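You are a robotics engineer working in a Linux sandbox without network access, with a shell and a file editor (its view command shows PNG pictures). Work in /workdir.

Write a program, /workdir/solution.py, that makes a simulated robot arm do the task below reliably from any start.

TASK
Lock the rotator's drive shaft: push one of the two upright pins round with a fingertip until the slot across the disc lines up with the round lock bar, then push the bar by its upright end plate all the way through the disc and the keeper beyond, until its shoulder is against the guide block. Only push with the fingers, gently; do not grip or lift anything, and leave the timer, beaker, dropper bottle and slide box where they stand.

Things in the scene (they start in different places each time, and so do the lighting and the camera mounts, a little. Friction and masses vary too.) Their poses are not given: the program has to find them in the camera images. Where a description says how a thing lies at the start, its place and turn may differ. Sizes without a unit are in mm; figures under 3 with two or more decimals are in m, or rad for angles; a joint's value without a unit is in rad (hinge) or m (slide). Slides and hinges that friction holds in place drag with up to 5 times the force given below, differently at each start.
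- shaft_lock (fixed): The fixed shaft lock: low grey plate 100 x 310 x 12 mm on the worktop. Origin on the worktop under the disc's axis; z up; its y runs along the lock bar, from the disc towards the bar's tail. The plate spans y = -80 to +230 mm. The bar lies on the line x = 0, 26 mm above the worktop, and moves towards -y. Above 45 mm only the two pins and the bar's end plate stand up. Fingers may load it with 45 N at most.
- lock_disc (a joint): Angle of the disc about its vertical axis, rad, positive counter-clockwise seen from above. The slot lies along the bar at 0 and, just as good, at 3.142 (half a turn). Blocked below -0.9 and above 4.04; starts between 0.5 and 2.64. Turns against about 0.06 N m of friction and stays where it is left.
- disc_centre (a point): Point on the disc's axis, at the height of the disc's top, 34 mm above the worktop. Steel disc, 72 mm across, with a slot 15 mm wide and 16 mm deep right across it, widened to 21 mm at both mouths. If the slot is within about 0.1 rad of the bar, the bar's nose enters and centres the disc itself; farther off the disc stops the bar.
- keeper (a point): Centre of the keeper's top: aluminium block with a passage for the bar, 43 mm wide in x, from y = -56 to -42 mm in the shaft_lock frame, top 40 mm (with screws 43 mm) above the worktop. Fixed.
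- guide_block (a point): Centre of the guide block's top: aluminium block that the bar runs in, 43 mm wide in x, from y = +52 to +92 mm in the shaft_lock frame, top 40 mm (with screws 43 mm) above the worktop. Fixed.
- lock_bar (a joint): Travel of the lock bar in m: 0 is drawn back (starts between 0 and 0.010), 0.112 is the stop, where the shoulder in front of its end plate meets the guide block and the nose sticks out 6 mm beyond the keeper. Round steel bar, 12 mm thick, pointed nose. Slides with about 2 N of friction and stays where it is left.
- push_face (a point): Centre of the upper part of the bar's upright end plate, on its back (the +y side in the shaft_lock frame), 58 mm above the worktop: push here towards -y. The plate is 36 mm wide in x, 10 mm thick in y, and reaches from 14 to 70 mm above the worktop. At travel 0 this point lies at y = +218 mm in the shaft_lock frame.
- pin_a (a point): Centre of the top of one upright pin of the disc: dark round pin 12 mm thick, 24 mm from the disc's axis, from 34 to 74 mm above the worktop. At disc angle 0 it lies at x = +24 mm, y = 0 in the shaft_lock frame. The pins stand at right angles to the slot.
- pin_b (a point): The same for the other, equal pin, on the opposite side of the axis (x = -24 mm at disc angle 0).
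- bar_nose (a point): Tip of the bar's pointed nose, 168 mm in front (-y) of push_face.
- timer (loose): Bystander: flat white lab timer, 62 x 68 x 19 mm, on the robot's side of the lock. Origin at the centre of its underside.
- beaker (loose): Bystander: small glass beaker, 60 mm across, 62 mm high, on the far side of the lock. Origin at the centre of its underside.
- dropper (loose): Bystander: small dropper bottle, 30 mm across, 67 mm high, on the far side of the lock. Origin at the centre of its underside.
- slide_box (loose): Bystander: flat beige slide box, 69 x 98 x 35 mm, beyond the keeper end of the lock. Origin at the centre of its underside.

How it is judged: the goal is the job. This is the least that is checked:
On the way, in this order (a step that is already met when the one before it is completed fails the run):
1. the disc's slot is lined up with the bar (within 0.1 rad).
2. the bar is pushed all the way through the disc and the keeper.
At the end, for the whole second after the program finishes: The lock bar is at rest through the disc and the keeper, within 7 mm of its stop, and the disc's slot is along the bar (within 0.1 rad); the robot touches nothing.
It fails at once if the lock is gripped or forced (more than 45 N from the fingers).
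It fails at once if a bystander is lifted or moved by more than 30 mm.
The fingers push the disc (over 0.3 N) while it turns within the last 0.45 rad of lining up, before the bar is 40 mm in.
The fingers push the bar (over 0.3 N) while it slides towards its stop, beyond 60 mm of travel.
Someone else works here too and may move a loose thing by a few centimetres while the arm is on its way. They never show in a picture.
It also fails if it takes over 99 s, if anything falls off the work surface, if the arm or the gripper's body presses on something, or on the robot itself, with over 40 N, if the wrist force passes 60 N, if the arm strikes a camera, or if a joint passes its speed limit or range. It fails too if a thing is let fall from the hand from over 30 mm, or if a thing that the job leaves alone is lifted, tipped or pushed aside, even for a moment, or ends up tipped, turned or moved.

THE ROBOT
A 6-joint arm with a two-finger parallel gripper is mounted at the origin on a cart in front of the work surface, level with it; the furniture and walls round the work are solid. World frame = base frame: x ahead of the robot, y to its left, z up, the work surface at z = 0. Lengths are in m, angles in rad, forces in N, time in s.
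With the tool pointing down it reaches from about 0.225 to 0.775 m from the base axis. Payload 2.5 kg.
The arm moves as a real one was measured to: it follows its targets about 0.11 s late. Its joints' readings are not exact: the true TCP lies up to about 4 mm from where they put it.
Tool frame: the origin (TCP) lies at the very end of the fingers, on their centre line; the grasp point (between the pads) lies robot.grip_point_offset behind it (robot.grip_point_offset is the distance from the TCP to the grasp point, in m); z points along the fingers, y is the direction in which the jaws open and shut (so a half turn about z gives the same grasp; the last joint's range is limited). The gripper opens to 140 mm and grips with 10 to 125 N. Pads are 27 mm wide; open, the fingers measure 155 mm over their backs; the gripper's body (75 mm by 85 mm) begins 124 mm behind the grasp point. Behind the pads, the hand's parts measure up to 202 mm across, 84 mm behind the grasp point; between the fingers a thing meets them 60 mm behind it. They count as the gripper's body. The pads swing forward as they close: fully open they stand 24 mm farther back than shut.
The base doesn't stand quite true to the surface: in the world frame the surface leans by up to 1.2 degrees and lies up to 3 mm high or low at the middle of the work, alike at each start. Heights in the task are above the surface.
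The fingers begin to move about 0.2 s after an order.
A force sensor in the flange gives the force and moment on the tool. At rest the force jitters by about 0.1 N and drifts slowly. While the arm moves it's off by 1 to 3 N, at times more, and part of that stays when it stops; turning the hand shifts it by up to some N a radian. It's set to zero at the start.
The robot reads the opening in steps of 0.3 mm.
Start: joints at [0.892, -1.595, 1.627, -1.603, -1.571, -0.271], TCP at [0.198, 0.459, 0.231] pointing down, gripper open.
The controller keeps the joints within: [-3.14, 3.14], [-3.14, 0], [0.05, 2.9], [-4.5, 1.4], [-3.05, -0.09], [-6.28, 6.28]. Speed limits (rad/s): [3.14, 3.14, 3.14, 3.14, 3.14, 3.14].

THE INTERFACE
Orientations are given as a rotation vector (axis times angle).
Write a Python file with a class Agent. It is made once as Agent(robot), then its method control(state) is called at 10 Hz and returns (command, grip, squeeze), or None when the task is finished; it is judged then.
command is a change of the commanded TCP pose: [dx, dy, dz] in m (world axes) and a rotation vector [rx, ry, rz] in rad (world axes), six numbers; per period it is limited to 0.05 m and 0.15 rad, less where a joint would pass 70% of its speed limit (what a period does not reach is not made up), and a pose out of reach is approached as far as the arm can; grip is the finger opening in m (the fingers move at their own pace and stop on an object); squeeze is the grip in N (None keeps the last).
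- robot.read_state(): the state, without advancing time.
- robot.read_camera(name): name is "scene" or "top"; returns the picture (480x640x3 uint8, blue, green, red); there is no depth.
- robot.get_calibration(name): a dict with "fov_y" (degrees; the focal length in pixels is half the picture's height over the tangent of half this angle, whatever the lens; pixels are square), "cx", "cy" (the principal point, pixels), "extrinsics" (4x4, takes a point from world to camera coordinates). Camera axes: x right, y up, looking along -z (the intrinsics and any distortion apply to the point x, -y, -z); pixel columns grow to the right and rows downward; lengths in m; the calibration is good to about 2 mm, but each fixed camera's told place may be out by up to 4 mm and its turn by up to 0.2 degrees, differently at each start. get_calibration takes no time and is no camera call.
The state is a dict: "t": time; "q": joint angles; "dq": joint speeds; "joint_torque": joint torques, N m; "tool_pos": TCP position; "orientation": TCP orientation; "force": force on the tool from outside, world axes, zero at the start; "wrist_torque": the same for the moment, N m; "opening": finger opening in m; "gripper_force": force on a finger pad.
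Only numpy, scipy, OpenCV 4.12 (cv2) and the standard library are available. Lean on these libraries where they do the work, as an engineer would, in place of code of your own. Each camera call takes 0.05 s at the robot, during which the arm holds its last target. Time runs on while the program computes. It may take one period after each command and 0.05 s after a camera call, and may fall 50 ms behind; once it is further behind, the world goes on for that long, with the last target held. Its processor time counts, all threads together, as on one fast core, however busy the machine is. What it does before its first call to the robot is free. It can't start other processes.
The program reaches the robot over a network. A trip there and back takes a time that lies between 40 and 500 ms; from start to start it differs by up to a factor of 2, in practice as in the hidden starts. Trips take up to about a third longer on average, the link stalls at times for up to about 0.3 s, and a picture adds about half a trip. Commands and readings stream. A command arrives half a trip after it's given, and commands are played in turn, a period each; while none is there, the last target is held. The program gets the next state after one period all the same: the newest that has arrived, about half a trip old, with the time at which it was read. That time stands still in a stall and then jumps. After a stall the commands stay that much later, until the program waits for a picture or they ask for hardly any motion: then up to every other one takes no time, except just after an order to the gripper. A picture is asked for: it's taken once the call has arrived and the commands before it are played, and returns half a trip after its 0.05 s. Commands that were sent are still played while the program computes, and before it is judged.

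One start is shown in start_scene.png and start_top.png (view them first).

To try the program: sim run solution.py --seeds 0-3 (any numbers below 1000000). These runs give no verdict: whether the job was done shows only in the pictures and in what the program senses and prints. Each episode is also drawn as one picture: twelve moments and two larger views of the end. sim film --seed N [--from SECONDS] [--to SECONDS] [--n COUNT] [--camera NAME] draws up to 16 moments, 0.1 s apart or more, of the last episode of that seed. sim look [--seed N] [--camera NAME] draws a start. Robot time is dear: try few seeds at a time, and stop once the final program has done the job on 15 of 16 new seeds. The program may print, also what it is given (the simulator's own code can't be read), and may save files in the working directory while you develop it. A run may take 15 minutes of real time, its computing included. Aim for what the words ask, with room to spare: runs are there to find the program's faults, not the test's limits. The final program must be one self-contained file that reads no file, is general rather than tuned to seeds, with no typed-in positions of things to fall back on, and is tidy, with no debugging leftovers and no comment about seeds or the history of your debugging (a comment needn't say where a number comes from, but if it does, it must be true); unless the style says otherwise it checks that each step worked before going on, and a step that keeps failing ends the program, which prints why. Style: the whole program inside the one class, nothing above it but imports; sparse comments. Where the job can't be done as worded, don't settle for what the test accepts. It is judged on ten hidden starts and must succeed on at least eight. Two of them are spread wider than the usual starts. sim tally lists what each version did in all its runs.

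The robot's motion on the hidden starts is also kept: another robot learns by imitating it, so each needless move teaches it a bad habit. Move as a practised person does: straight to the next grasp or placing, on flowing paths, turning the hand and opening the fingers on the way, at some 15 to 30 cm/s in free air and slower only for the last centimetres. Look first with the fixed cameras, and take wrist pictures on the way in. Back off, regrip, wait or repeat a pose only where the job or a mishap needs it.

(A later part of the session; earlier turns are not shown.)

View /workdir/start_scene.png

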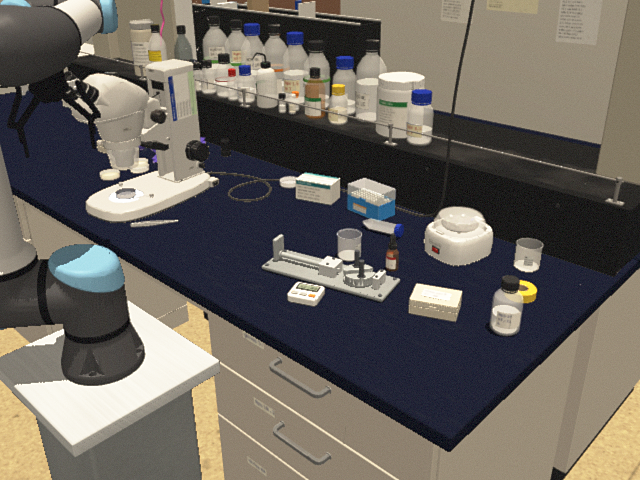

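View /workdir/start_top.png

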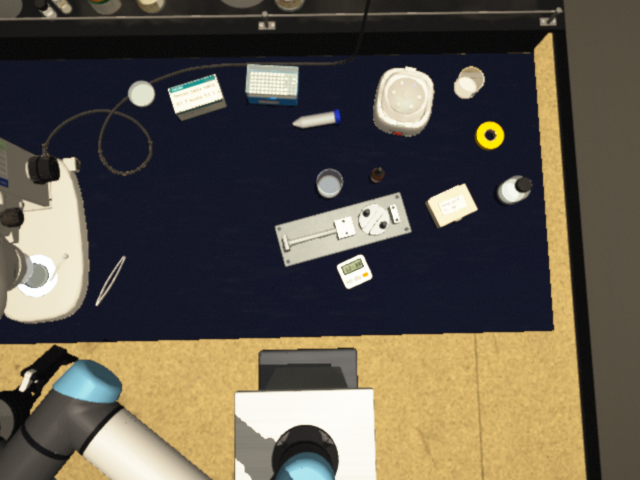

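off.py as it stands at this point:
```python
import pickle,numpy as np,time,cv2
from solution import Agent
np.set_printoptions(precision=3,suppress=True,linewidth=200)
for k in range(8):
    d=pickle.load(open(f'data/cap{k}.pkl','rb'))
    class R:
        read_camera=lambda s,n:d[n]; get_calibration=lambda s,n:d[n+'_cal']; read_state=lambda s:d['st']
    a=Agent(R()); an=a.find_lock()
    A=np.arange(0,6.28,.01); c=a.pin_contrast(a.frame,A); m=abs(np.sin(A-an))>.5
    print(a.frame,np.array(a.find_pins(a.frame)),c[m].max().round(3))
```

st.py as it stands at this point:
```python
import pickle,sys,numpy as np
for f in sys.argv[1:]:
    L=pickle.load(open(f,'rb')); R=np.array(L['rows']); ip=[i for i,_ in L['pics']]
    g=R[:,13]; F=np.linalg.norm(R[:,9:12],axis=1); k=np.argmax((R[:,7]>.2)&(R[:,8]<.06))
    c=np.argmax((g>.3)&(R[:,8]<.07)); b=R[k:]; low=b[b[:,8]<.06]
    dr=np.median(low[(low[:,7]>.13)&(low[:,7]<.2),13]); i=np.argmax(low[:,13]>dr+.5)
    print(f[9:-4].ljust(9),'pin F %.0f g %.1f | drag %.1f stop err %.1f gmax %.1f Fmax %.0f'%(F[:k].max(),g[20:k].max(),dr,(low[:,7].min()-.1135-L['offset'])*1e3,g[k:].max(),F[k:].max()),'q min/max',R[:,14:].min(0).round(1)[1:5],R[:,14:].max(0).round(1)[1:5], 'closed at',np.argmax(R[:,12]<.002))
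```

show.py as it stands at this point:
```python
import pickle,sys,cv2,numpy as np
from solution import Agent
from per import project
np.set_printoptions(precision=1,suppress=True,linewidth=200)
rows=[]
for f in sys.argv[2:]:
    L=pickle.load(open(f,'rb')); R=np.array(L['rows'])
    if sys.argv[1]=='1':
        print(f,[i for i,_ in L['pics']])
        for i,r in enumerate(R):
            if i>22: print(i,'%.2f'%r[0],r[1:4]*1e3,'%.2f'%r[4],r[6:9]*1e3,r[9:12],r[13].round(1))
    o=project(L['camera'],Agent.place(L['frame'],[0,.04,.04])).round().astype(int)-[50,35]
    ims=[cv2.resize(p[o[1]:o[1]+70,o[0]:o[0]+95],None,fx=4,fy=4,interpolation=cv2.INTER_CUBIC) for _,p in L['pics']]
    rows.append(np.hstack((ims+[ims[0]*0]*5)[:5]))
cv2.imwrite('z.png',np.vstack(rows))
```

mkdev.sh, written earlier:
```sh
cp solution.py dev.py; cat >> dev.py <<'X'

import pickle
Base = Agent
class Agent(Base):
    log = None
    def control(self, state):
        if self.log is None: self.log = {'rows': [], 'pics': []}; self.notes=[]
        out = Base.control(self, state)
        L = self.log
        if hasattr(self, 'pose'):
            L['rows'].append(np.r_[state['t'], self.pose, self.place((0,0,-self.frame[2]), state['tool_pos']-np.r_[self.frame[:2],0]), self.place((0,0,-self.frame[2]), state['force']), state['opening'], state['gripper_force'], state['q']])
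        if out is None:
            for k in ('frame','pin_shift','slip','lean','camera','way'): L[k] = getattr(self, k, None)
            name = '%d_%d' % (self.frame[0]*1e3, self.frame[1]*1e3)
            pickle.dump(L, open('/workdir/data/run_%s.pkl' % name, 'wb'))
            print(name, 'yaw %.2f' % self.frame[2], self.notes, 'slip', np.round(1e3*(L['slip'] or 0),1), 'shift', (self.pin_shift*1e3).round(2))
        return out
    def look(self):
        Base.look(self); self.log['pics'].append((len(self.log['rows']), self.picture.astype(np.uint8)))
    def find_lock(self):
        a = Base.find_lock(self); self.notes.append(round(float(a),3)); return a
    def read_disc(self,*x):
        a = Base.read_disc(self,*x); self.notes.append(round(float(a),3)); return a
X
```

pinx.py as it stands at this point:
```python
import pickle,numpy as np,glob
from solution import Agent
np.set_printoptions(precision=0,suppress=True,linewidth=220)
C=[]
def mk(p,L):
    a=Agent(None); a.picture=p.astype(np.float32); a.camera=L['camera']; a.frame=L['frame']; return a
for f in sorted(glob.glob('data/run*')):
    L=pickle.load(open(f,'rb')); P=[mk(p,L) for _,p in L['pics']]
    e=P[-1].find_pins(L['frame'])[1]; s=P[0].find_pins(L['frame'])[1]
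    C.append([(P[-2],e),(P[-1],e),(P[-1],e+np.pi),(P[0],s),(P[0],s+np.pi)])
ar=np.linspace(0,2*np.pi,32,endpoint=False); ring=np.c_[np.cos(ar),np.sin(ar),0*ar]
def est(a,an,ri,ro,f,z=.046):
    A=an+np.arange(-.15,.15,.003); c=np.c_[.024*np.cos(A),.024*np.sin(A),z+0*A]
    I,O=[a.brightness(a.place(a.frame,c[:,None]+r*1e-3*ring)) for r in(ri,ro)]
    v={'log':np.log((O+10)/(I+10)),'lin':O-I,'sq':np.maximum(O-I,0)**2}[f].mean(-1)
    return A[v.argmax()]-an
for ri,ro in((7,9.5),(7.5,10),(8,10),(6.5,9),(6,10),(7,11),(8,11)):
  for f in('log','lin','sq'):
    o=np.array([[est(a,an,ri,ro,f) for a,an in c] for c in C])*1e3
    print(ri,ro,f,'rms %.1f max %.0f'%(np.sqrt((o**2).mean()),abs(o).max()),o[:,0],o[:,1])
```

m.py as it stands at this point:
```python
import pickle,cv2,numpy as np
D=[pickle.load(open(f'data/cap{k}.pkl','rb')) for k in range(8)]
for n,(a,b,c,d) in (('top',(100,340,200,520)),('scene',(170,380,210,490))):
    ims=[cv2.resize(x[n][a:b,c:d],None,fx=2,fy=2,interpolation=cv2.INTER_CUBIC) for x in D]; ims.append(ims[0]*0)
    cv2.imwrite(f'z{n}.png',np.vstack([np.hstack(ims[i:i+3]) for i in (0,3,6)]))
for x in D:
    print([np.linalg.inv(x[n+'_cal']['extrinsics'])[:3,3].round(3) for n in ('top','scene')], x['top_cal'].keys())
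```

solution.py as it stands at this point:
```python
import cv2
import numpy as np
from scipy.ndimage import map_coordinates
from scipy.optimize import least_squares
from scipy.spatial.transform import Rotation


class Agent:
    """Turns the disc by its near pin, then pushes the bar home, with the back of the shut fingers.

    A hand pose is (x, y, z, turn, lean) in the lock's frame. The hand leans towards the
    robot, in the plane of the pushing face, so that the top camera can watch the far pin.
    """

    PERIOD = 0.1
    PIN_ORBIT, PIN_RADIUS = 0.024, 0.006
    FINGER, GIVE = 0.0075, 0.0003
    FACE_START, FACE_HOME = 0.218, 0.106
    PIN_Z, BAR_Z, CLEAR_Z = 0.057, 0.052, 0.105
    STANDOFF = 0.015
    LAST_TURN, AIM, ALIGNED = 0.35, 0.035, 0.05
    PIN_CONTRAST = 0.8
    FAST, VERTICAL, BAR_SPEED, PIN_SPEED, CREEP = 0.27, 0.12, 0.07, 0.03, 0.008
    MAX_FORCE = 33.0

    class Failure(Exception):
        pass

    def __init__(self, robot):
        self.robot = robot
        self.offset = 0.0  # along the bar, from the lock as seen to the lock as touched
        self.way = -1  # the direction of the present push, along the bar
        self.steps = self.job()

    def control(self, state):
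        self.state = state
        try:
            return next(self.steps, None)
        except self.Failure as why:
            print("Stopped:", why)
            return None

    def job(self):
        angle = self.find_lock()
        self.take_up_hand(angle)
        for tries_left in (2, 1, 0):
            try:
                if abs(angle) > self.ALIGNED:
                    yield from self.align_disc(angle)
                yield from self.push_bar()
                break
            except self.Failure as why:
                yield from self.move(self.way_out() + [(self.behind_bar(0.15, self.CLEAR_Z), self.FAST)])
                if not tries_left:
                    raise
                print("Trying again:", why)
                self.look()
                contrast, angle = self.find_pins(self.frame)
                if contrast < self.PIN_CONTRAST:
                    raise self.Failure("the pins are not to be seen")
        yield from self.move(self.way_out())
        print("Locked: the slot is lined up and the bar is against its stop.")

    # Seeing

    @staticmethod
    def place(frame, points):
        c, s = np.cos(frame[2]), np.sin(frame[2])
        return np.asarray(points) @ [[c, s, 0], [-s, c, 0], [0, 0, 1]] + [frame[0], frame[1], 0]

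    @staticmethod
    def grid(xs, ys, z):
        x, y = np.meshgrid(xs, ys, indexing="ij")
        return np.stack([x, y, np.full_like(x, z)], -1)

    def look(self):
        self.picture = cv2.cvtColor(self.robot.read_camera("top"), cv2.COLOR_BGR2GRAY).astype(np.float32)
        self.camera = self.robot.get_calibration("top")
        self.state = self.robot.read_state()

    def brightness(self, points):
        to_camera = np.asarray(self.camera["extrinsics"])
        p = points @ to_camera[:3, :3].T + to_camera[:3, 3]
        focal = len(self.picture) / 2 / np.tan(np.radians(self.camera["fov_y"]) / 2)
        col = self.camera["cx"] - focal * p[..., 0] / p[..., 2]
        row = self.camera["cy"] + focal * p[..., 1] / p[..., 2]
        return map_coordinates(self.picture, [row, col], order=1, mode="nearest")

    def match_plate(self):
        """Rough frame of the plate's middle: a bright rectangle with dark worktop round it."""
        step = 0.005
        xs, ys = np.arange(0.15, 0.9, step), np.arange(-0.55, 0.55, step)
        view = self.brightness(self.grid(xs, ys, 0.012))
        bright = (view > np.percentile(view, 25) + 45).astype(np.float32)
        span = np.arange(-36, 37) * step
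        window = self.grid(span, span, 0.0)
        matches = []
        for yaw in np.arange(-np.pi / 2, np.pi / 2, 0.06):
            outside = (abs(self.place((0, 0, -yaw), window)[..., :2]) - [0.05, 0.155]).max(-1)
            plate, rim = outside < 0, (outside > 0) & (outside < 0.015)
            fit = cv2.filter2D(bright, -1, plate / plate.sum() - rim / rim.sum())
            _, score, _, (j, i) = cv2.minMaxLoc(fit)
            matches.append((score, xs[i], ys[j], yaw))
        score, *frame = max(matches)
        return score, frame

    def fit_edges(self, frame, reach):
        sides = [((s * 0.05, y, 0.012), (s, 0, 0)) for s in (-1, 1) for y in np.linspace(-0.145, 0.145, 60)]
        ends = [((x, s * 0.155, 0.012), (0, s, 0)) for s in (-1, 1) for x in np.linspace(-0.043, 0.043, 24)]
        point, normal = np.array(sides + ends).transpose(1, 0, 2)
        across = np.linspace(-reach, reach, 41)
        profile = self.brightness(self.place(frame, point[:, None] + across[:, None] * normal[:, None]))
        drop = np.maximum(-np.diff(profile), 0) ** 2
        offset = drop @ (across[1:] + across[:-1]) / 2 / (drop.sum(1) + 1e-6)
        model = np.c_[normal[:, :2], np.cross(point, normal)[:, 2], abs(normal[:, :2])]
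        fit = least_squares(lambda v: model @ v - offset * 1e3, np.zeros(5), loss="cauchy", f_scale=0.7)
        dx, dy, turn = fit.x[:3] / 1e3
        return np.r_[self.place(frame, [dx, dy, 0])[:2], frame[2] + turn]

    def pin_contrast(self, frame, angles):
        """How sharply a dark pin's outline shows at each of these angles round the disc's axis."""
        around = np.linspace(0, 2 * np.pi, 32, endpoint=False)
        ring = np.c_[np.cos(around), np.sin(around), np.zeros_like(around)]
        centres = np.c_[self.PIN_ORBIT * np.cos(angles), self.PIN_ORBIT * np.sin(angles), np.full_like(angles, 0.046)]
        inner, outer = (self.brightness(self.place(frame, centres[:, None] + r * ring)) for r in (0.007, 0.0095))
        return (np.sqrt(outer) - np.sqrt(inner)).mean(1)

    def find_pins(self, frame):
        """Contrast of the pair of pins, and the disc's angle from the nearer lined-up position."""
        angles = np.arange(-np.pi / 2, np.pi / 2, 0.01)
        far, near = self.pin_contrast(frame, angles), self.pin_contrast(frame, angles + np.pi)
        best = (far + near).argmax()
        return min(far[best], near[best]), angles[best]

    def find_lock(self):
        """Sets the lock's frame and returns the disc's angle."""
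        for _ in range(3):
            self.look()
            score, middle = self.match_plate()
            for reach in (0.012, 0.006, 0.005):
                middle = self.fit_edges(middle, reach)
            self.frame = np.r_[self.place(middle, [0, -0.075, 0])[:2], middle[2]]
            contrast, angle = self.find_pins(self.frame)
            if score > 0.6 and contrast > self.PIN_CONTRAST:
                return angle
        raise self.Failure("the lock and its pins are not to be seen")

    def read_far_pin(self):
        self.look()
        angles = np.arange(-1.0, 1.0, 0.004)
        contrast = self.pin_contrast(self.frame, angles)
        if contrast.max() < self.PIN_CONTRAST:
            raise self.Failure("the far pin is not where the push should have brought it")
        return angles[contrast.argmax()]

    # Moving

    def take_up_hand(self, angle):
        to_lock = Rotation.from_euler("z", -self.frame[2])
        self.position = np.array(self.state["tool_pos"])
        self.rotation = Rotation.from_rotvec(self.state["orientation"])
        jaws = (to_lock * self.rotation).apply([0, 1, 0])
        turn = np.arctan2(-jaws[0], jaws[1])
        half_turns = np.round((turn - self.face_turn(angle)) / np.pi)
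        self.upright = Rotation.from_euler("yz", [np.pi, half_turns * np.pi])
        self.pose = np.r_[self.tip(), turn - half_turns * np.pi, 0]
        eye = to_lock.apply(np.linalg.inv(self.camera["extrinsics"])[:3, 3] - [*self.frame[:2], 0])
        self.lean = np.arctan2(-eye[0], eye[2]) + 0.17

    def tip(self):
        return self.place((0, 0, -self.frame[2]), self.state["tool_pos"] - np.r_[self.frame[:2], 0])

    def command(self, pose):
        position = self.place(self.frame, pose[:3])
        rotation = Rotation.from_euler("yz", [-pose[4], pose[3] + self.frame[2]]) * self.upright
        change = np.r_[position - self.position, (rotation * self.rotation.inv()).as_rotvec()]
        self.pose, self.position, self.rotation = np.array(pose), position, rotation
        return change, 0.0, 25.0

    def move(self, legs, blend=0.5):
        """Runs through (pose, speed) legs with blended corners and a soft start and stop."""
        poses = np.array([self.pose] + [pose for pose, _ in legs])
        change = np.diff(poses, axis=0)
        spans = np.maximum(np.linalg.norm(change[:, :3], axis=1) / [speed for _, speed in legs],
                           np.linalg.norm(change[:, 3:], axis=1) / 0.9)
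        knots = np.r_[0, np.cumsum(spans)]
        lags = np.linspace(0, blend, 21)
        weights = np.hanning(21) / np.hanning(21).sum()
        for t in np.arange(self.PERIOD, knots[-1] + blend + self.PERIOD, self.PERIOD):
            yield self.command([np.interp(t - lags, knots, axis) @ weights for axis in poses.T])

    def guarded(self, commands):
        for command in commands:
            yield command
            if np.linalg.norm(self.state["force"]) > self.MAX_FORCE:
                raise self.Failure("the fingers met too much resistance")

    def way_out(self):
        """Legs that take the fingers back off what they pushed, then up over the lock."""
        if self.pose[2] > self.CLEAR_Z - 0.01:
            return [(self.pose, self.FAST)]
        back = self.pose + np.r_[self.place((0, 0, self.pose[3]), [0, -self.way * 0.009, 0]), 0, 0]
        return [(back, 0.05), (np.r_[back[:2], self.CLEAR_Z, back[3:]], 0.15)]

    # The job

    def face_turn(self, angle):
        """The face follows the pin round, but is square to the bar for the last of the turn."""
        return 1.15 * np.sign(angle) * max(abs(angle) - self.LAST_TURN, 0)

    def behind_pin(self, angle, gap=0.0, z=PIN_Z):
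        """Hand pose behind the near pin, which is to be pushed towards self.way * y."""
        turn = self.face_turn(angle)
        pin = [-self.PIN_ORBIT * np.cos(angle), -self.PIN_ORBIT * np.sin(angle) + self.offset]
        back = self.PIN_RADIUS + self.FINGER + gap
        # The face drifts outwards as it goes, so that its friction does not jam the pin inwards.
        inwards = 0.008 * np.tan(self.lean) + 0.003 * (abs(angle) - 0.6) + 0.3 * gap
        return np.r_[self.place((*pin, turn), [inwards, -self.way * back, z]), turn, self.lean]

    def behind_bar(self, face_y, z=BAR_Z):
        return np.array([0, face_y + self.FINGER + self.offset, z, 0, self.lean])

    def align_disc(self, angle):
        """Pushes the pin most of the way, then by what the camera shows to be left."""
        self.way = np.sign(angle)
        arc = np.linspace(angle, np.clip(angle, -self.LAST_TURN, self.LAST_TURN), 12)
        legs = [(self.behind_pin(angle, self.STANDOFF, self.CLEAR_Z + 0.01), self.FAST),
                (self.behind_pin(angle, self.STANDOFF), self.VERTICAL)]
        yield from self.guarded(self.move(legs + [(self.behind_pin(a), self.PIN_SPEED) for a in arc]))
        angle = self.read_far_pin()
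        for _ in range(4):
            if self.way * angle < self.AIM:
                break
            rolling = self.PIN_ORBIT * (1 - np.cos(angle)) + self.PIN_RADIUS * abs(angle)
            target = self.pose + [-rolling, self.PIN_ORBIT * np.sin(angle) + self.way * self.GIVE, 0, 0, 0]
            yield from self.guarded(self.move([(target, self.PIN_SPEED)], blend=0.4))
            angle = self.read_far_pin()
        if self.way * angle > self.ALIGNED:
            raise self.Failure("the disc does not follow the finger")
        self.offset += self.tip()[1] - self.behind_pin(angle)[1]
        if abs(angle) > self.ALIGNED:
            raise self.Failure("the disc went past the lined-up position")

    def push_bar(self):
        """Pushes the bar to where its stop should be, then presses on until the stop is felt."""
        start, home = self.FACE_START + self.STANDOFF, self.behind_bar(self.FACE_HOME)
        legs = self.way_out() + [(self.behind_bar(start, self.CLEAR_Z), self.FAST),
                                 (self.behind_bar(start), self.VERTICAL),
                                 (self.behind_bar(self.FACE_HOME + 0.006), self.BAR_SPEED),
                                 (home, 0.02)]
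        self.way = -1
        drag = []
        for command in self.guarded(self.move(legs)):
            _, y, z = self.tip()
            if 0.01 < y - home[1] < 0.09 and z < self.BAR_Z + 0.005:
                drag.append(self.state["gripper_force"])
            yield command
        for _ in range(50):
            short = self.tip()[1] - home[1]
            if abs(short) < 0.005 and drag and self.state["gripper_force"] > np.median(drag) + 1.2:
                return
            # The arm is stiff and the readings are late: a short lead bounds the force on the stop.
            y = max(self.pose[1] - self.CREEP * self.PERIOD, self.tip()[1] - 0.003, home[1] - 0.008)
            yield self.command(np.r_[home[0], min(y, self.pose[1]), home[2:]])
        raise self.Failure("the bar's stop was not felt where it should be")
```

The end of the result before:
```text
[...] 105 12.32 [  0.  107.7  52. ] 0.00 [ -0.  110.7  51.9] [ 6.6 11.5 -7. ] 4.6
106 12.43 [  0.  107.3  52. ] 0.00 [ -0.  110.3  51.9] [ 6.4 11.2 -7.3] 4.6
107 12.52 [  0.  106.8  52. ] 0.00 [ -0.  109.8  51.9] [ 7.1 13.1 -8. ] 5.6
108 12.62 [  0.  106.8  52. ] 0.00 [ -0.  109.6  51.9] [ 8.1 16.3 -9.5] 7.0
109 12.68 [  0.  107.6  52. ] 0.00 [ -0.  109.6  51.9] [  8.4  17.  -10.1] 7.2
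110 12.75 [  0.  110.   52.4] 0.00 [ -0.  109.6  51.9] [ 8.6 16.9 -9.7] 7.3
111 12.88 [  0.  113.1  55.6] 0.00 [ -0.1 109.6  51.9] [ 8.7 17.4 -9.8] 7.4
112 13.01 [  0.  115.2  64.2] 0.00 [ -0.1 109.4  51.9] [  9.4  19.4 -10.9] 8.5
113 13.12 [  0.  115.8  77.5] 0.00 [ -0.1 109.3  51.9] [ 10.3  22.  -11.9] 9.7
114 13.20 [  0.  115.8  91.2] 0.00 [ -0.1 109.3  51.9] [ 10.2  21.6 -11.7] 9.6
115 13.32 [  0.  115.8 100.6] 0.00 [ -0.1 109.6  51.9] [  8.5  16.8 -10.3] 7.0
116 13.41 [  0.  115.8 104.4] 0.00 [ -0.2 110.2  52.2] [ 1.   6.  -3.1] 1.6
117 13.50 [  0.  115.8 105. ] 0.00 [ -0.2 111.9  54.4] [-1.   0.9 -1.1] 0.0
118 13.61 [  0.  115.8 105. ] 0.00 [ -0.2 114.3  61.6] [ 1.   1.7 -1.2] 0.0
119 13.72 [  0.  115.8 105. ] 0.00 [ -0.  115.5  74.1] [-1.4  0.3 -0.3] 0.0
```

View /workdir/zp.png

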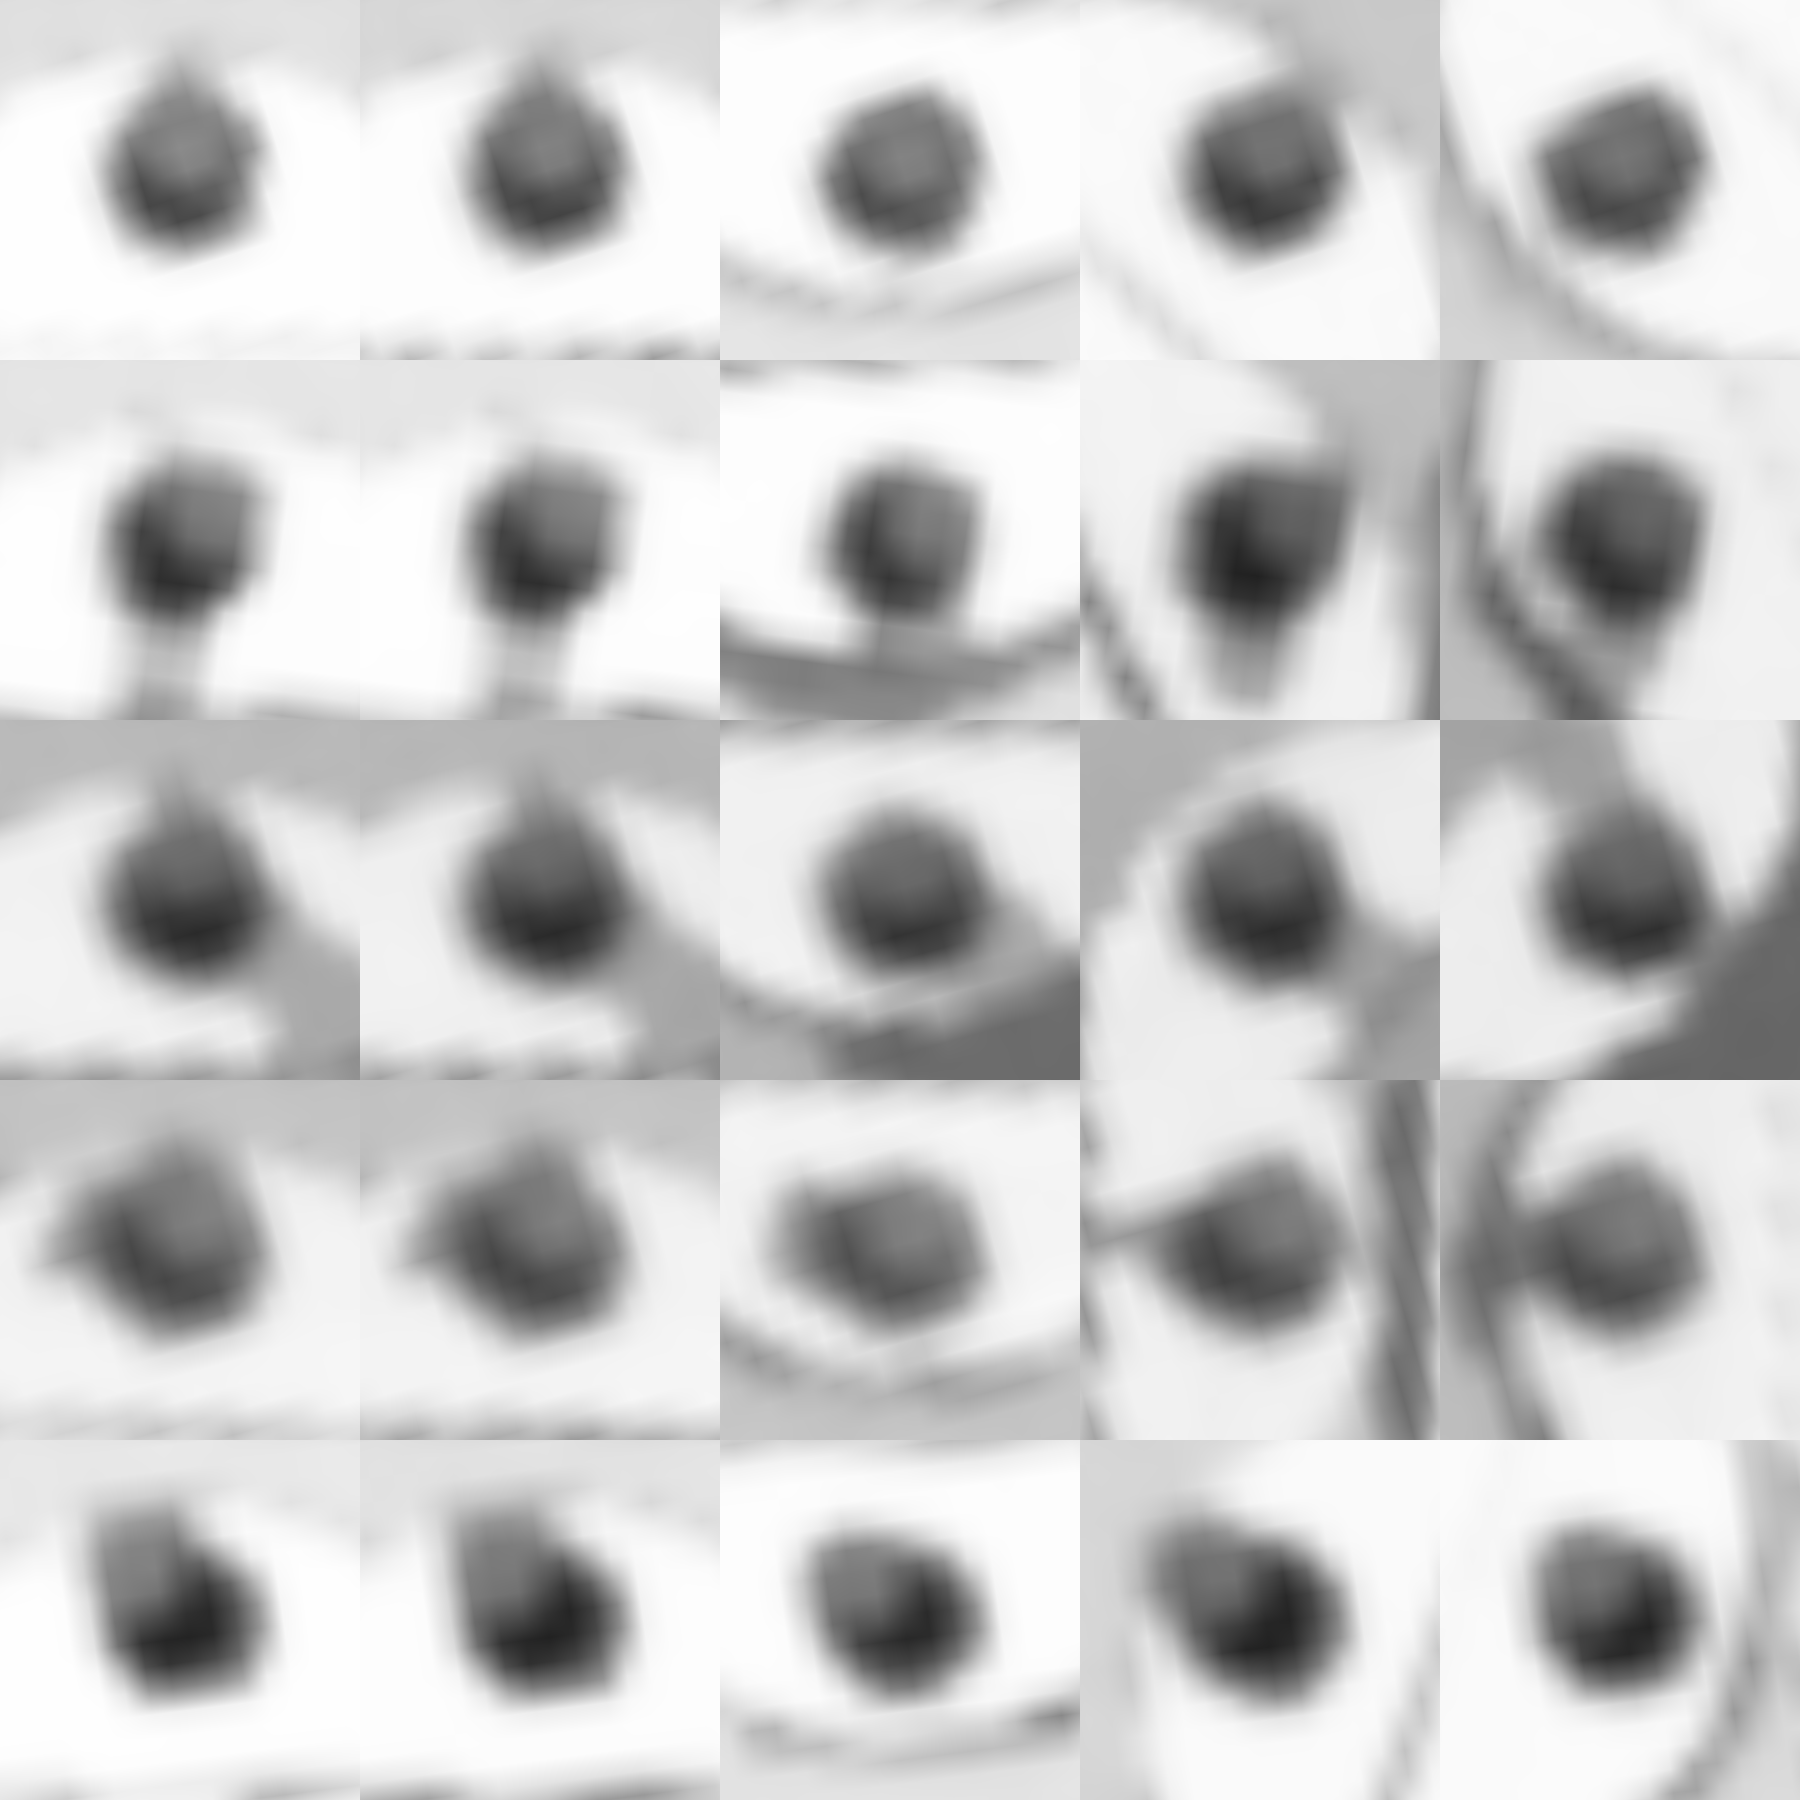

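```bash
cd /workdir; cat > pinz.py <<'E'
exec(open('pinx.py').read().split("for ri,ro in")[0])
S=[]
for k in range(8):
    d=pickle.load(open(f'data/cap{k}.pkl','rb'))
    class R:
        read_camera=lambda s,n:d[n]; get_calibration=lambda s,n:d[n+'_cal']; read_state=lambda s:d['st']
    a=Agent(R()); S.append((a,a.find_lock()))
S+=[c[3] for c in C]; E=[c[1] for c in C]
def est3(a,an,rc,zc,w,f):
    eye=np.linalg.inv(a.camera['extrinsics'])[:3,3]; eye=a.place((0,0,-a.frame[2]),eye-np.r_[a.frame[:2],0])
    A=an+np.arange(-.15,.15,.003); c=np.c_[.024*np.cos(A),.024*np.sin(A),zc+0*A]
    par=(c-eye)*(.074-zc)/(eye[2]-.074)*[1,1,0]
    top=(par@ring.T+.006>rc)[...,None]
    p=c[:,None]+np.where(top,par[:,None]+.006*ring,rc*ring)
    I,O=[a.brightness(a.place(a.frame,p+r*ring)) for r in(-w,w)]
    v={'log':np.log((O+10)/(I+10)),'lin':O-I,'sqrt':O**.5-I**.5}[f].mean(-1)
    return A[v.argmax()]-an
def old(a,an):
    A=an+np.arange(-.15,.15,.003); return A[a.pin_contrast(a.frame,A).argmax()]-an
def rep(n,fn):
    o=np.array([(fn(a,an)-fn(a,an+np.pi))/2 for a,an in S+E])*1e3
    print(n,'rms %.1f max %.0f'%(np.sqrt((o**2).mean()),abs(o).max()),o)
rep('old',old)
for rc in(.0075,.008,.0085):
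 for zc in(.036,.039):
  for w in(.001,.002):
   for f in('lin','sqrt','log'): rep((rc,zc,w,f),lambda a,an:est3(a,an,rc,zc,w,f))
E
python3 pinz.py
```

```text
old rms 17.8 max 44 [-36.  16. -14.  -8.  12. -12. -25.   6. -12.  -9. -11.   8.  -6. -16.   6. -15.   8. -44.]
(0.0075, 0.036, 0.001, 'lin') rms 24.0 max 58 [-54.  15. -27. -18.  12.  -4. -45. -13.   0. -12.   2.   4.  -3.  -9.  11.  -6.  -5. -58.]
(0.0075, 0.036, 0.001, 'sqrt') rms 23.0 max 53 [-51.  10. -25. -18.  20.  -4. -44. -18.   0. -13.  -5.   8.  -6.  -7.   7.  -8.  -1. -53.]
(0.0075, 0.036, 0.001, 'log') rms 20.3 max 47 [-39.   9. -17. -18.  22.  -4. -39. -18.   3. -10.  -8.  10. -14.  -7.  -3. -14.   0. -47.]
(0.0075, 0.036, 0.002, 'lin') rms 19.0 max 40 [-33.  26. -21. -22.  15. -16. -27.  -3.  -3. -15.  -0.   1.  -3. -20.   3. -17.   2. -40.]
(0.0075, 0.036, 0.002, 'sqrt') rms 18.5 max 35 [-31.  24. -18. -24.  21.  -9. -24.  -6.   3. -17.  -3.  14.  -9. -20.  -0. -21.   2. -35.]
(0.0075, 0.036, 0.002, 'log') rms 18.5 max 27 [-27.  24. -13. -24.  25.  -8. -23.  -7.   6. -17. -12.  24. -19. -20.  -6. -23.   6. -21.]
(0.0075, 0.039, 0.001, 'lin') rms 27.2 max 69 [-58.  30. -32. -12.   6.  -5. -48.  -8.  -1. -13.  11.   0.   2.  -6.  18.  -1.  -4. -69.]
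(0.0075, 0.039, 0.001, 'sqrt') rms 25.7 max 65 [-51.  30. -30. -12.  16.  -5. -47. -12.   0. -13.   4.   3.   0.  -6.  14. -10.   3. -65.]
(0.0075, 0.039, 0.001, 'log') rms 23.7 max 58 [-48.  23. -24. -12.  20.  -3. -45. -12.   0. -13.   0.   8.  -5.  -6.   6. -15.   8. -58.]
(0.0075, 0.039, 0.002, 'lin') rms 22.4 max 47 [-47.  33. -30. -20.  13. -17. -32.   1.  -4. -15.   5.  -5.  -1. -18.   6. -15.   3. -47.]
(0.0075, 0.039, 0.002, 'sqrt') rms 20.4 max 40 [-38.  33. -27. -20.  17. -14. -26.  -1.  -2. -17.  -0.   3. -11. -18.   3. -20.   6. -40.]
(0.0075, 0.039, 0.002, 'log') rms 19.3 max 32 [-32.  32. -21. -18.  20. -12. -26.  -4.   3. -17.  -9.  15. -13. -18.  -2. -26.   7. -32.]
(0.008, 0.036, 0.001, 'lin') rms 20.8 max 43 [-42.  11. -19. -21.  22. -12. -28. -14.   3. -12. -13.  18. -11. -16.   4. -21.  -5. -43.]
(0.008, 0.036, 0.001, 'sqrt') rms 20.4 max 42 [-33.  11.  -7. -22.  27. -12. -23. -15.   3. -12. -18.  27. -15. -18.   4. -24.   0. -42.]
(0.008, 0.036, 0.001, 'log') rms 20.3 max 32 [-30.  11.  -2. -22.  32. -11. -20. -18.   6. -12. -26.  27. -23. -20.  -3. -26.   1. -32.]
(0.008, 0.036, 0.002, 'lin') rms 17.4 max 30 [-25.  24. -18. -18.  24.  -7. -26.  -9.  10. -18.  -0.  21.  -5. -13.   1. -14.   6. -30.]
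(0.008, 0.036, 0.002, 'sqrt') rms 17.6 max 33 [-22.  22. -10. -18.  33.  -7. -21.  -9.  12. -18.  -6.  26.  -9. -13.   1. -21.   9. -23.]
(0.008, 0.036, 0.002, 'log') rms 18.2 max 39 [-17.  18.  -2. -20.  39.  -6. -18. -12.  14. -18. -15.  30. -16. -13.  -7. -23.  15.  -9.]
(0.008, 0.039, 0.001, 'lin') rms 23.6 max 57 [-52.  15. -23. -17.  19.  -8. -36.  -4.   3.  -8. -12.  14.  -2. -20.   9. -20.  -1. -57.]
(0.008, 0.039, 0.001, 'sqrt') rms 21.4 max 51 [-42.   9. -21. -17.  24.  -6. -32.  -9.   3.  -8. -15.  15.  -6. -20.   8. -21.   0. -51.]
(0.008, 0.039, 0.001, 'log') rms 21.0 max 50 [-39.   9. -15. -17.  27.  -8. -24. -11.   3.  -6. -20.  18.  -9. -21.  -6. -24.   1. -50.]
(0.008, 0.039, 0.002, 'lin') rms 19.3 max 38 [-35.  33. -24. -14.  18. -11. -30.  -6.   6. -12.   6.  15.  -6. -11.   4. -15.   9. -38.]
(0.008, 0.039, 0.002, 'sqrt') rms 19.1 max 33 [-32.  30. -20. -13.  26. -11. -29.  -6.   7. -14.  -0.  19. -12. -11.  -0. -20.  12. -33.]
(0.008, 0.039, 0.002, 'log') rms 18.5 max 31 [-24.  21. -15. -15.  31.  -8. -24.  -9.  22. -14.  -9.  21. -16. -11.  -3. -26.  17. -21.]
(0.0085, 0.036, 0.001, 'lin') rms 19.7 max 33 [-28.  20. -12. -24.  33. -24. -14. -12.  10.  -4. -18.  27.  -9. -24.  -9. -22.   1. -26.]
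(0.0085, 0.036, 0.001, 'sqrt') rms 20.6 max 36 [-25.  12.  -9. -24.  36. -26. -10. -14.  12.  -3. -21.  31. -20. -24. -17. -22.   1. -26.]
(0.0085, 0.036, 0.001, 'log') rms 21.9 max 40 [-21.   6.   7. -23.  40. -23.  -9. -18.  13.  -1. -26.  38. -30. -29. -18. -21.   5. -18.]
(0.0085, 0.036, 0.002, 'lin') rms 18.1 max 32 [-22.  18.  -3. -15.  32.  -8. -21. -12.  17. -16. -12.  30. -12. -11.  -6. -18.  21. -24.]
(0.0085, 0.036, 0.002, 'sqrt') rms 19.2 max 39 [-21.  15.   2. -15.  39.  -6. -16. -15.  18. -18. -18.  33. -16. -11.  -6. -20.  22. -18.]
(0.0085, 0.036, 0.002, 'log') rms 20.3 max 44 [-12.   9.   5. -16.  44.  -5. -14. -24.  18. -18. -26.  36. -23. -11.  -7. -20.  22.  -9.]
(0.0085, 0.039, 0.001, 'lin') rms 21.0 max 42 [-42.  24. -21. -23.  25. -19. -21.  -4.   1.  -7. -13.  20.  -9. -21.  -7. -18.   4. -41.]
(0.0085, 0.039, 0.001, 'sqrt') rms 20.6 max 38 [-37.  24.  -7. -23.  30. -21. -15.  -9.   3.  -7. -17.  22. -15. -23.  -9. -18.   6. -38.]
(0.0085, 0.039, 0.001, 'log') rms 21.2 max 37 [-37.  20.  -3. -23.  34. -21. -12. -14.   4.  -4. -17.  30. -25. -24. -12. -18.   8. -30.]
(0.0085, 0.039, 0.002, 'lin') rms 18.6 max 33 [-27.  29. -15. -11.  26.  -5. -26.  -3.  12. -16.  -6.  23.  -6.  -9.   2. -20.  21. -33.]
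(0.0085, 0.039, 0.002, 'sqrt') rms 18.7 max 33 [-21.  29. -13. -11.  33.  -5. -20.  -9.  12. -18.  -9.  25.  -8.  -9.  -3. -21.  24. -29.]
(0.0085, 0.039, 0.002, 'log') rms 19.3 max 36 [-18.  27.  -2. -11.  36.  -5. -18. -17.  12. -15. -20.  30. -13.  -9.  -6. -27.  26. -18.]
```

```bash
cd /workdir; python3 - <<'E'
s=open('solution.py').read()
def r(a,b):
    global s
    assert a in s,a
    s=s.replace(a,b)
a=s.index("        centres = np.c_"); b=s.index("        return (np.sqrt(outer)")
s=s[:a]+'''        foot = self.PIN_ORBIT * np.c_[np.cos(angles), np.sin(angles), np.zeros_like(angles)] + [0, 0, 0.036]
        eye = self.eye(frame)
        parallax = (foot - eye) * [1, 1, 0] * (0.074 - 0.036) / (eye[2] - 0.074)
        # The outline is that of the collar at the pin's foot, except where the pin's top overhangs it.
        overhang = parallax @ ring.T + self.PIN_RADIUS > self.COLLAR_RADIUS
        outline = foot[:, None] + np.where(overhang[..., None], parallax[:, None] + self.PIN_RADIUS * ring,
                                           self.COLLAR_RADIUS * ring)
        inner, outer = (self.brightness(self.place(frame, outline + d * ring)) for d in (-0.002, 0.002))
'''+s[b:]
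r("PIN_ORBIT, PIN_RADIUS = 0.024, 0.006","PIN_ORBIT, PIN_RADIUS, COLLAR_RADIUS = 0.024, 0.006, 0.008")
r("    def brightness(",'''    def eye(self, frame):
        return self.unplace(frame, np.linalg.inv(self.camera["extrinsics"])[:3, 3])

    def brightness(''')
r("    @staticmethod\n    def grid",'''    def unplace(self, frame, point):
        return self.place((0, 0, -frame[2]), point - np.r_[frame[:2], 0])

    @staticmethod
    def grid''')
r('''to_lock.apply(np.linalg.inv(self.camera["extrinsics"])[:3, 3] - [*self.frame[:2], 0])''',"self.eye(self.frame)")
r('''self.place((0, 0, -self.frame[2]), self.state["tool_pos"] - np.r_[self.frame[:2], 0])''','self.unplace(self.frame, self.state["tool_pos"])')
r('''        to_lock = Rotation.from_euler("z", -self.frame[2])\n''','')
r("(to_lock * self.rotation).apply([0, 1, 0])","self.place((0, 0, -self.frame[2]), self.rotation.apply([0, 1, 0]))")
r("PIN_CONTRAST = 0.8","PIN_CONTRAST = 1.2")
r("0.057, 0.052, 0.105","0.059, 0.052, 0.105")
r("MAX_FORCE = 33.0","MAX_FORCE = 35.0")
r("    STANDOFF = 0.015\n","    STANDOFF = 0.015\n    DRIFT_OUT, DRIFT_UP = 0.0045, 0.003  # m per rad of the disc; keeps friction from jamming the pin inwards\n")
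r('''        # The face drifts outwards as it goes, so that its friction does not jam the pin inwards.
        inwards = 0.008 * np.tan(self.lean) + 0.003 * (abs(angle) - 0.6) + 0.3 * gap
        return np.r_[self.place((*pin, turn), [inwards, -self.way * back, z]), turn, self.lean]
''','''        inwards = 0.008 * np.tan(self.lean) + self.DRIFT_OUT * (abs(angle) - 0.45) + 0.3 * gap
        tip = self.place((*pin, turn), [inwards, -self.way * back, z - self.DRIFT_UP * abs(angle)])
        return np.r_[tip, turn, self.lean]

    def rolled_on(self, angle, goal):
        """Hand pose once the face, held square, has rolled the pin on from one disc angle to another."""
        turned = abs(angle - goal)
        outwards = self.PIN_ORBIT * (np.cos(goal) - np.cos(angle)) + (self.PIN_RADIUS + self.DRIFT_OUT) * turned
        onwards = self.PIN_ORBIT * (np.sin(angle) - np.sin(goal)) + self.way * self.GIVE
        return self.pose + [-outwards, onwards, self.DRIFT_UP * turned, 0, 0]
''')
a=s.index("            rolling = "); b=s.index("            angle = self.read_far_pin()\n        if")
s=s[:a]+'''            legs = [(self.rolled_on(angle, goal), self.PIN_SPEED) for goal in np.linspace(angle, 0, 5)[1:]]
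            yield from self.guarded(self.move(legs, blend=0.4))
'''+s[b:]
r("self.CLEAR_Z + 0.01), self.FAST","self.CLEAR_Z + 0.015), self.FAST")
a=s.index("        drag = []")
s=s[:a]+'''        sliding = []
        for command in self.guarded(self.move(legs)):
            _, y, z = self.tip()
            if 0.01 < y - home[1] < 0.09 and z < self.BAR_Z + 0.005:
                sliding.append(self.state["gripper_force"])
            yield command
        drag = np.median(sliding) if sliding else self.state["gripper_force"]
        # The arm is stiff and the readings are late: leading them only a little bounds the force on the stop.
        lead = min(0.0015 + 0.0003 * drag, 0.0035)
        for _ in range(50):
            y = self.tip()[1]
            if abs(y - home[1]) < 0.005 and self.state["gripper_force"] > drag + 1.2:
                return
            room = self.pose[1] - max(y - lead, home[1] - 0.008)
            yield self.command(self.pose - [0, np.clip(room, 0, self.CREEP * self.PERIOD), 0, 0, 0])
        raise self.Failure("the bar's stop was not felt where it should be")
'''
open('solution.py','w').write(s)
E
python3 off.py; mkdir old; mv data/run* old; sh mkdev.sh; sim run dev.py --seeds 9;sim run dev.py --seeds 2; sim run dev.py --seeds 12-14; python3 st.py data/run*;python3 show.py 1 data/run_467* | sed -n 20,44p
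```

```text
[ 0.588 -0.144  0.058] [ 3.132 -1.361] 0.724
[ 0.543 -0.02  -0.121] [3.328 1.149] 0.549
[ 0.582 -0.077 -0.312] [ 3.67  -0.901] 0.143
[ 0.46  -0.022  0.292] [4.329 0.709] 0.044
[ 0.473 -0.057 -0.26 ] [ 4.143 -1.341] 0.06
[0.449 0.042 0.266] [3.844 0.619] 0.131
[ 0.538 -0.031  0.076] [ 3.84  -0.531] 0.676
[ 0.435 -0.089 -0.378] [4.558 1.139] 0.04
seed 9: ran (15.95 s, 0.12 s of it while the program computed)
  peaks (forces smoothed over 0.04 s; joint_speed as a share of its limit): {'wrist_N': 14.67, 'joint_speed': 0.36}
  printed:
    Locked: the slot is lined up and the bar is against its stop.
    467_-132 yaw 0.14 [-1.121, -0.544, -0.008, ('end', [4.131, 0.009])] offset -2.9
seed 9 drawn, picture: /workdir/pics/film_20_9.png
1 run
seed 2: ran (15.91 s, 0.12 s of it while the program computed)
  peaks (forces smoothed over 0.04 s; joint_speed as a share of its limit): {'wrist_N': 12.92, 'joint_speed': 0.35}
  printed:
    Locked: the slot is lined up and the bar is against its stop.
    587_-143 yaw 0.06 [-1.361, -0.588, -0.028, ('end', [3.215, 0.019])] offset -4.4
seed 2 drawn, picture: /workdir/pics/film_21_2.png
1 run
seed 12: ran (16.39 s, 0.12 s of it while the program computed)
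  peaks (forces smoothed over 0.04 s; joint_speed as a share of its limit): {'wrist_N': 25.44, 'joint_speed': 0.34}
  printed:
    Locked: the slot is lined up and the bar is against its stop.
    553_120 yaw -0.10 [1.249, 0.216, 0.0, ('end', [3.877, 0.019])] offset -3.2
seed 13: ran (16.95 s, 0.12 s of it while the program computed)
  peaks (forces smoothed over 0.04 s; joint_speed as a share of its limit): {'wrist_N': 10.03, 'joint_speed': 0.3}
  printed:
    Locked: the slot is lined up and the bar is against its stop.
    573_65 yaw 0.36 [0.659, 0.344, 0.028, ('end', [3.623, 0.029])] offset 0.2
seed 14: ran (17.22 s, 0.12 s of it while the program computed)
  peaks (forces smoothed over 0.04 s; joint_speed as a share of its limit): {'wrist_N': 19.7, 'joint_speed': 0.35}
  printed:
    Locked: the slot is lined up and the bar is against its stop.
    536_-44 yaw -0.10 [-1.281, -0.616, -0.016, ('end', [3.633, -0.041])] offset -5.3
seed 12 drawn, picture: /workdir/pics/film_24_12.png
seed 13 drawn, picture: /workdir/pics/film_24_13.png
seed 14 drawn, picture: /workdir/pics/film_24_14.png
3 run
467_-132  pin F 16 g 4.9 | drag 2.6 stop err 0.4 gmax 6.4 Fmax 16 q min/max [-1.9  1.6 -2.4 -1.7] [-1.6  2.3 -1.6 -1.4] closed at 12
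536_-44   pin F 11 g 3.5 | drag 4.4 stop err -0.7 gmax 8.5 Fmax 21 q min/max [-1.7  1.6 -2.5 -1.8] [-1.4  2.3 -1.6 -1.5] closed at 12
553_120   pin F 4 g 1.4 | drag 4.8 stop err -1.0 gmax 9.7 Fmax 27 q min/max [-1.8  1.6 -2.5 -1.7] [-1.2  2.2 -1.6 -1.3] closed at 12
573_65    pin F 7 g 2.4 | drag 1.6 stop err -1.3 gmax 5.0 Fmax 11 q min/max [-1.8  1.6 -2.5 -1.6] [-1.4  2.2 -1.6 -1.3] closed at 13
587_-143  pin F 14 g 4.4 | drag 2.0 stop err 1.6 gmax 5.0 Fmax 12 q min/max [-1.7  1.6 -2.5 -1.8] [-1.3  2.1 -1.6 -1.4] closed at 12
41 4.63 [-11.1  26.4  57. ] -0.37 [ 3.7 27.2 55.7] [-0.4  2.2 -0.5] 0.0
42 4.69 [-13.6  25.6  57.2] -0.28 [ 2.2 27.1 55.8] [-0.2  1.4 -0.6] 0.0
43 4.82 [-16.1  24.6  57.4] -0.19 [-1.  27.2 56. ] [-0.2  2.8 -0.8] 0.0
44 4.92 [-18.4  23.4  57.7] -0.11 [-3.7 27.3 56.2] [-0.4  2.8 -1. ] 0.7
45 5.02 [-20.1  22.4  57.8] -0.04 [-5.3 27.8 56.6] [ 9.4  5.7 -6.2] 4.1
46 5.12 [-20.9  21.9  57.9] -0.01 [-8.  27.7 56.7] [ 8.8  7.  -6.8] 4.2
47 5.22 [-21.1  21.7  57.9] -0.00 [-10.4  27.3  56.8] [ 8.9  7.9 -7. ] 4.1
48 5.32 [-21.1  21.7  57.9] 0.00 [-13.   26.7  56.9] [ 8.1  8.3 -7.5] 4.3
49 5.42 [-21.2  21.7  58. ] 0.00 [-15.8  25.8  57. ] [ 7.5 10.2 -7.6] 4.4
50 6.13 [-21.7  21.1  58. ] 0.00 [-21.   23.3  57.3] [ 4.1 11.1 -8.5] 4.0
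51 6.23 [-23.2  19.5  58.2] 0.00 [-21.   23.3  57.3] [ 4.2 10.5 -8.4] 4.0
52 6.30 [-25.1  17.2  58.5] 0.00 [-21.   23.3  57.3] [ 4.3 10.7 -8.5] 4.0
53 6.44 [-26.9  14.9  58.8] 0.00 [-21.   23.3  57.3] [ 4.  10.6 -8.2] 4.0
54 6.55 [-28.5  12.4  59.2] 0.00 [-21.   23.3  57.3] [ 4.3 10.9 -8.2] 4.0
55 6.65 [-29.7  10.2  59.4] 0.00 [-21.2  23.1  57.4] [ 3.9 12.  -7.7] 4.3
56 6.74 [-30.2   9.2  59.6] 0.00 [-21.8  22.4  57.4] [ 4.1 11.9 -8.2] 4.4
57 6.84 [-30.3   9.   59.6] 0.00 [-23.2  20.9  57.6] [ 4.3 12.2 -7.9] 4.5
58 6.92 [-30.3   9.   59.6] 0.00 [-24.5  19.3  57.8] [ 4.8 11.9 -7.6] 4.6
59 7.05 [-30.3   9.1  59.6] 0.00 [-26.8  16.2  58.3] [ 5.  12.6 -7.5] 4.7
60 7.76 [-30.3   9.9  59.6] 0.00 [-29.8  10.8  59.1] [ 6.6 12.9 -7.5] 4.9
61 7.86 [-30.3  12.2  60. ] 0.00 [-29.8  10.8  59.1] [ 6.4 12.8 -7.6] 4.9
62 7.96 [-30.3  15.4  63.2] 0.00 [-29.8  10.8  59.1] [ 6.6 12.9 -6.9] 4.9
63 8.05 [-30.3  17.4  71.8] 0.00 [-29.8  10.8  59.1] [ 6.9 12.7 -7.5] 4.9
64 8.15 [-30.2  18.6  84.8] 0.00 [-29.8  10.8  59.1] [ 6.5 13.  -7.4] 4.8
65 8.25 [-29.4  24.2  96.6] 0.00 [-29.8  10.9  59.1] [ 5.4 11.6 -6.2] 4.3
```

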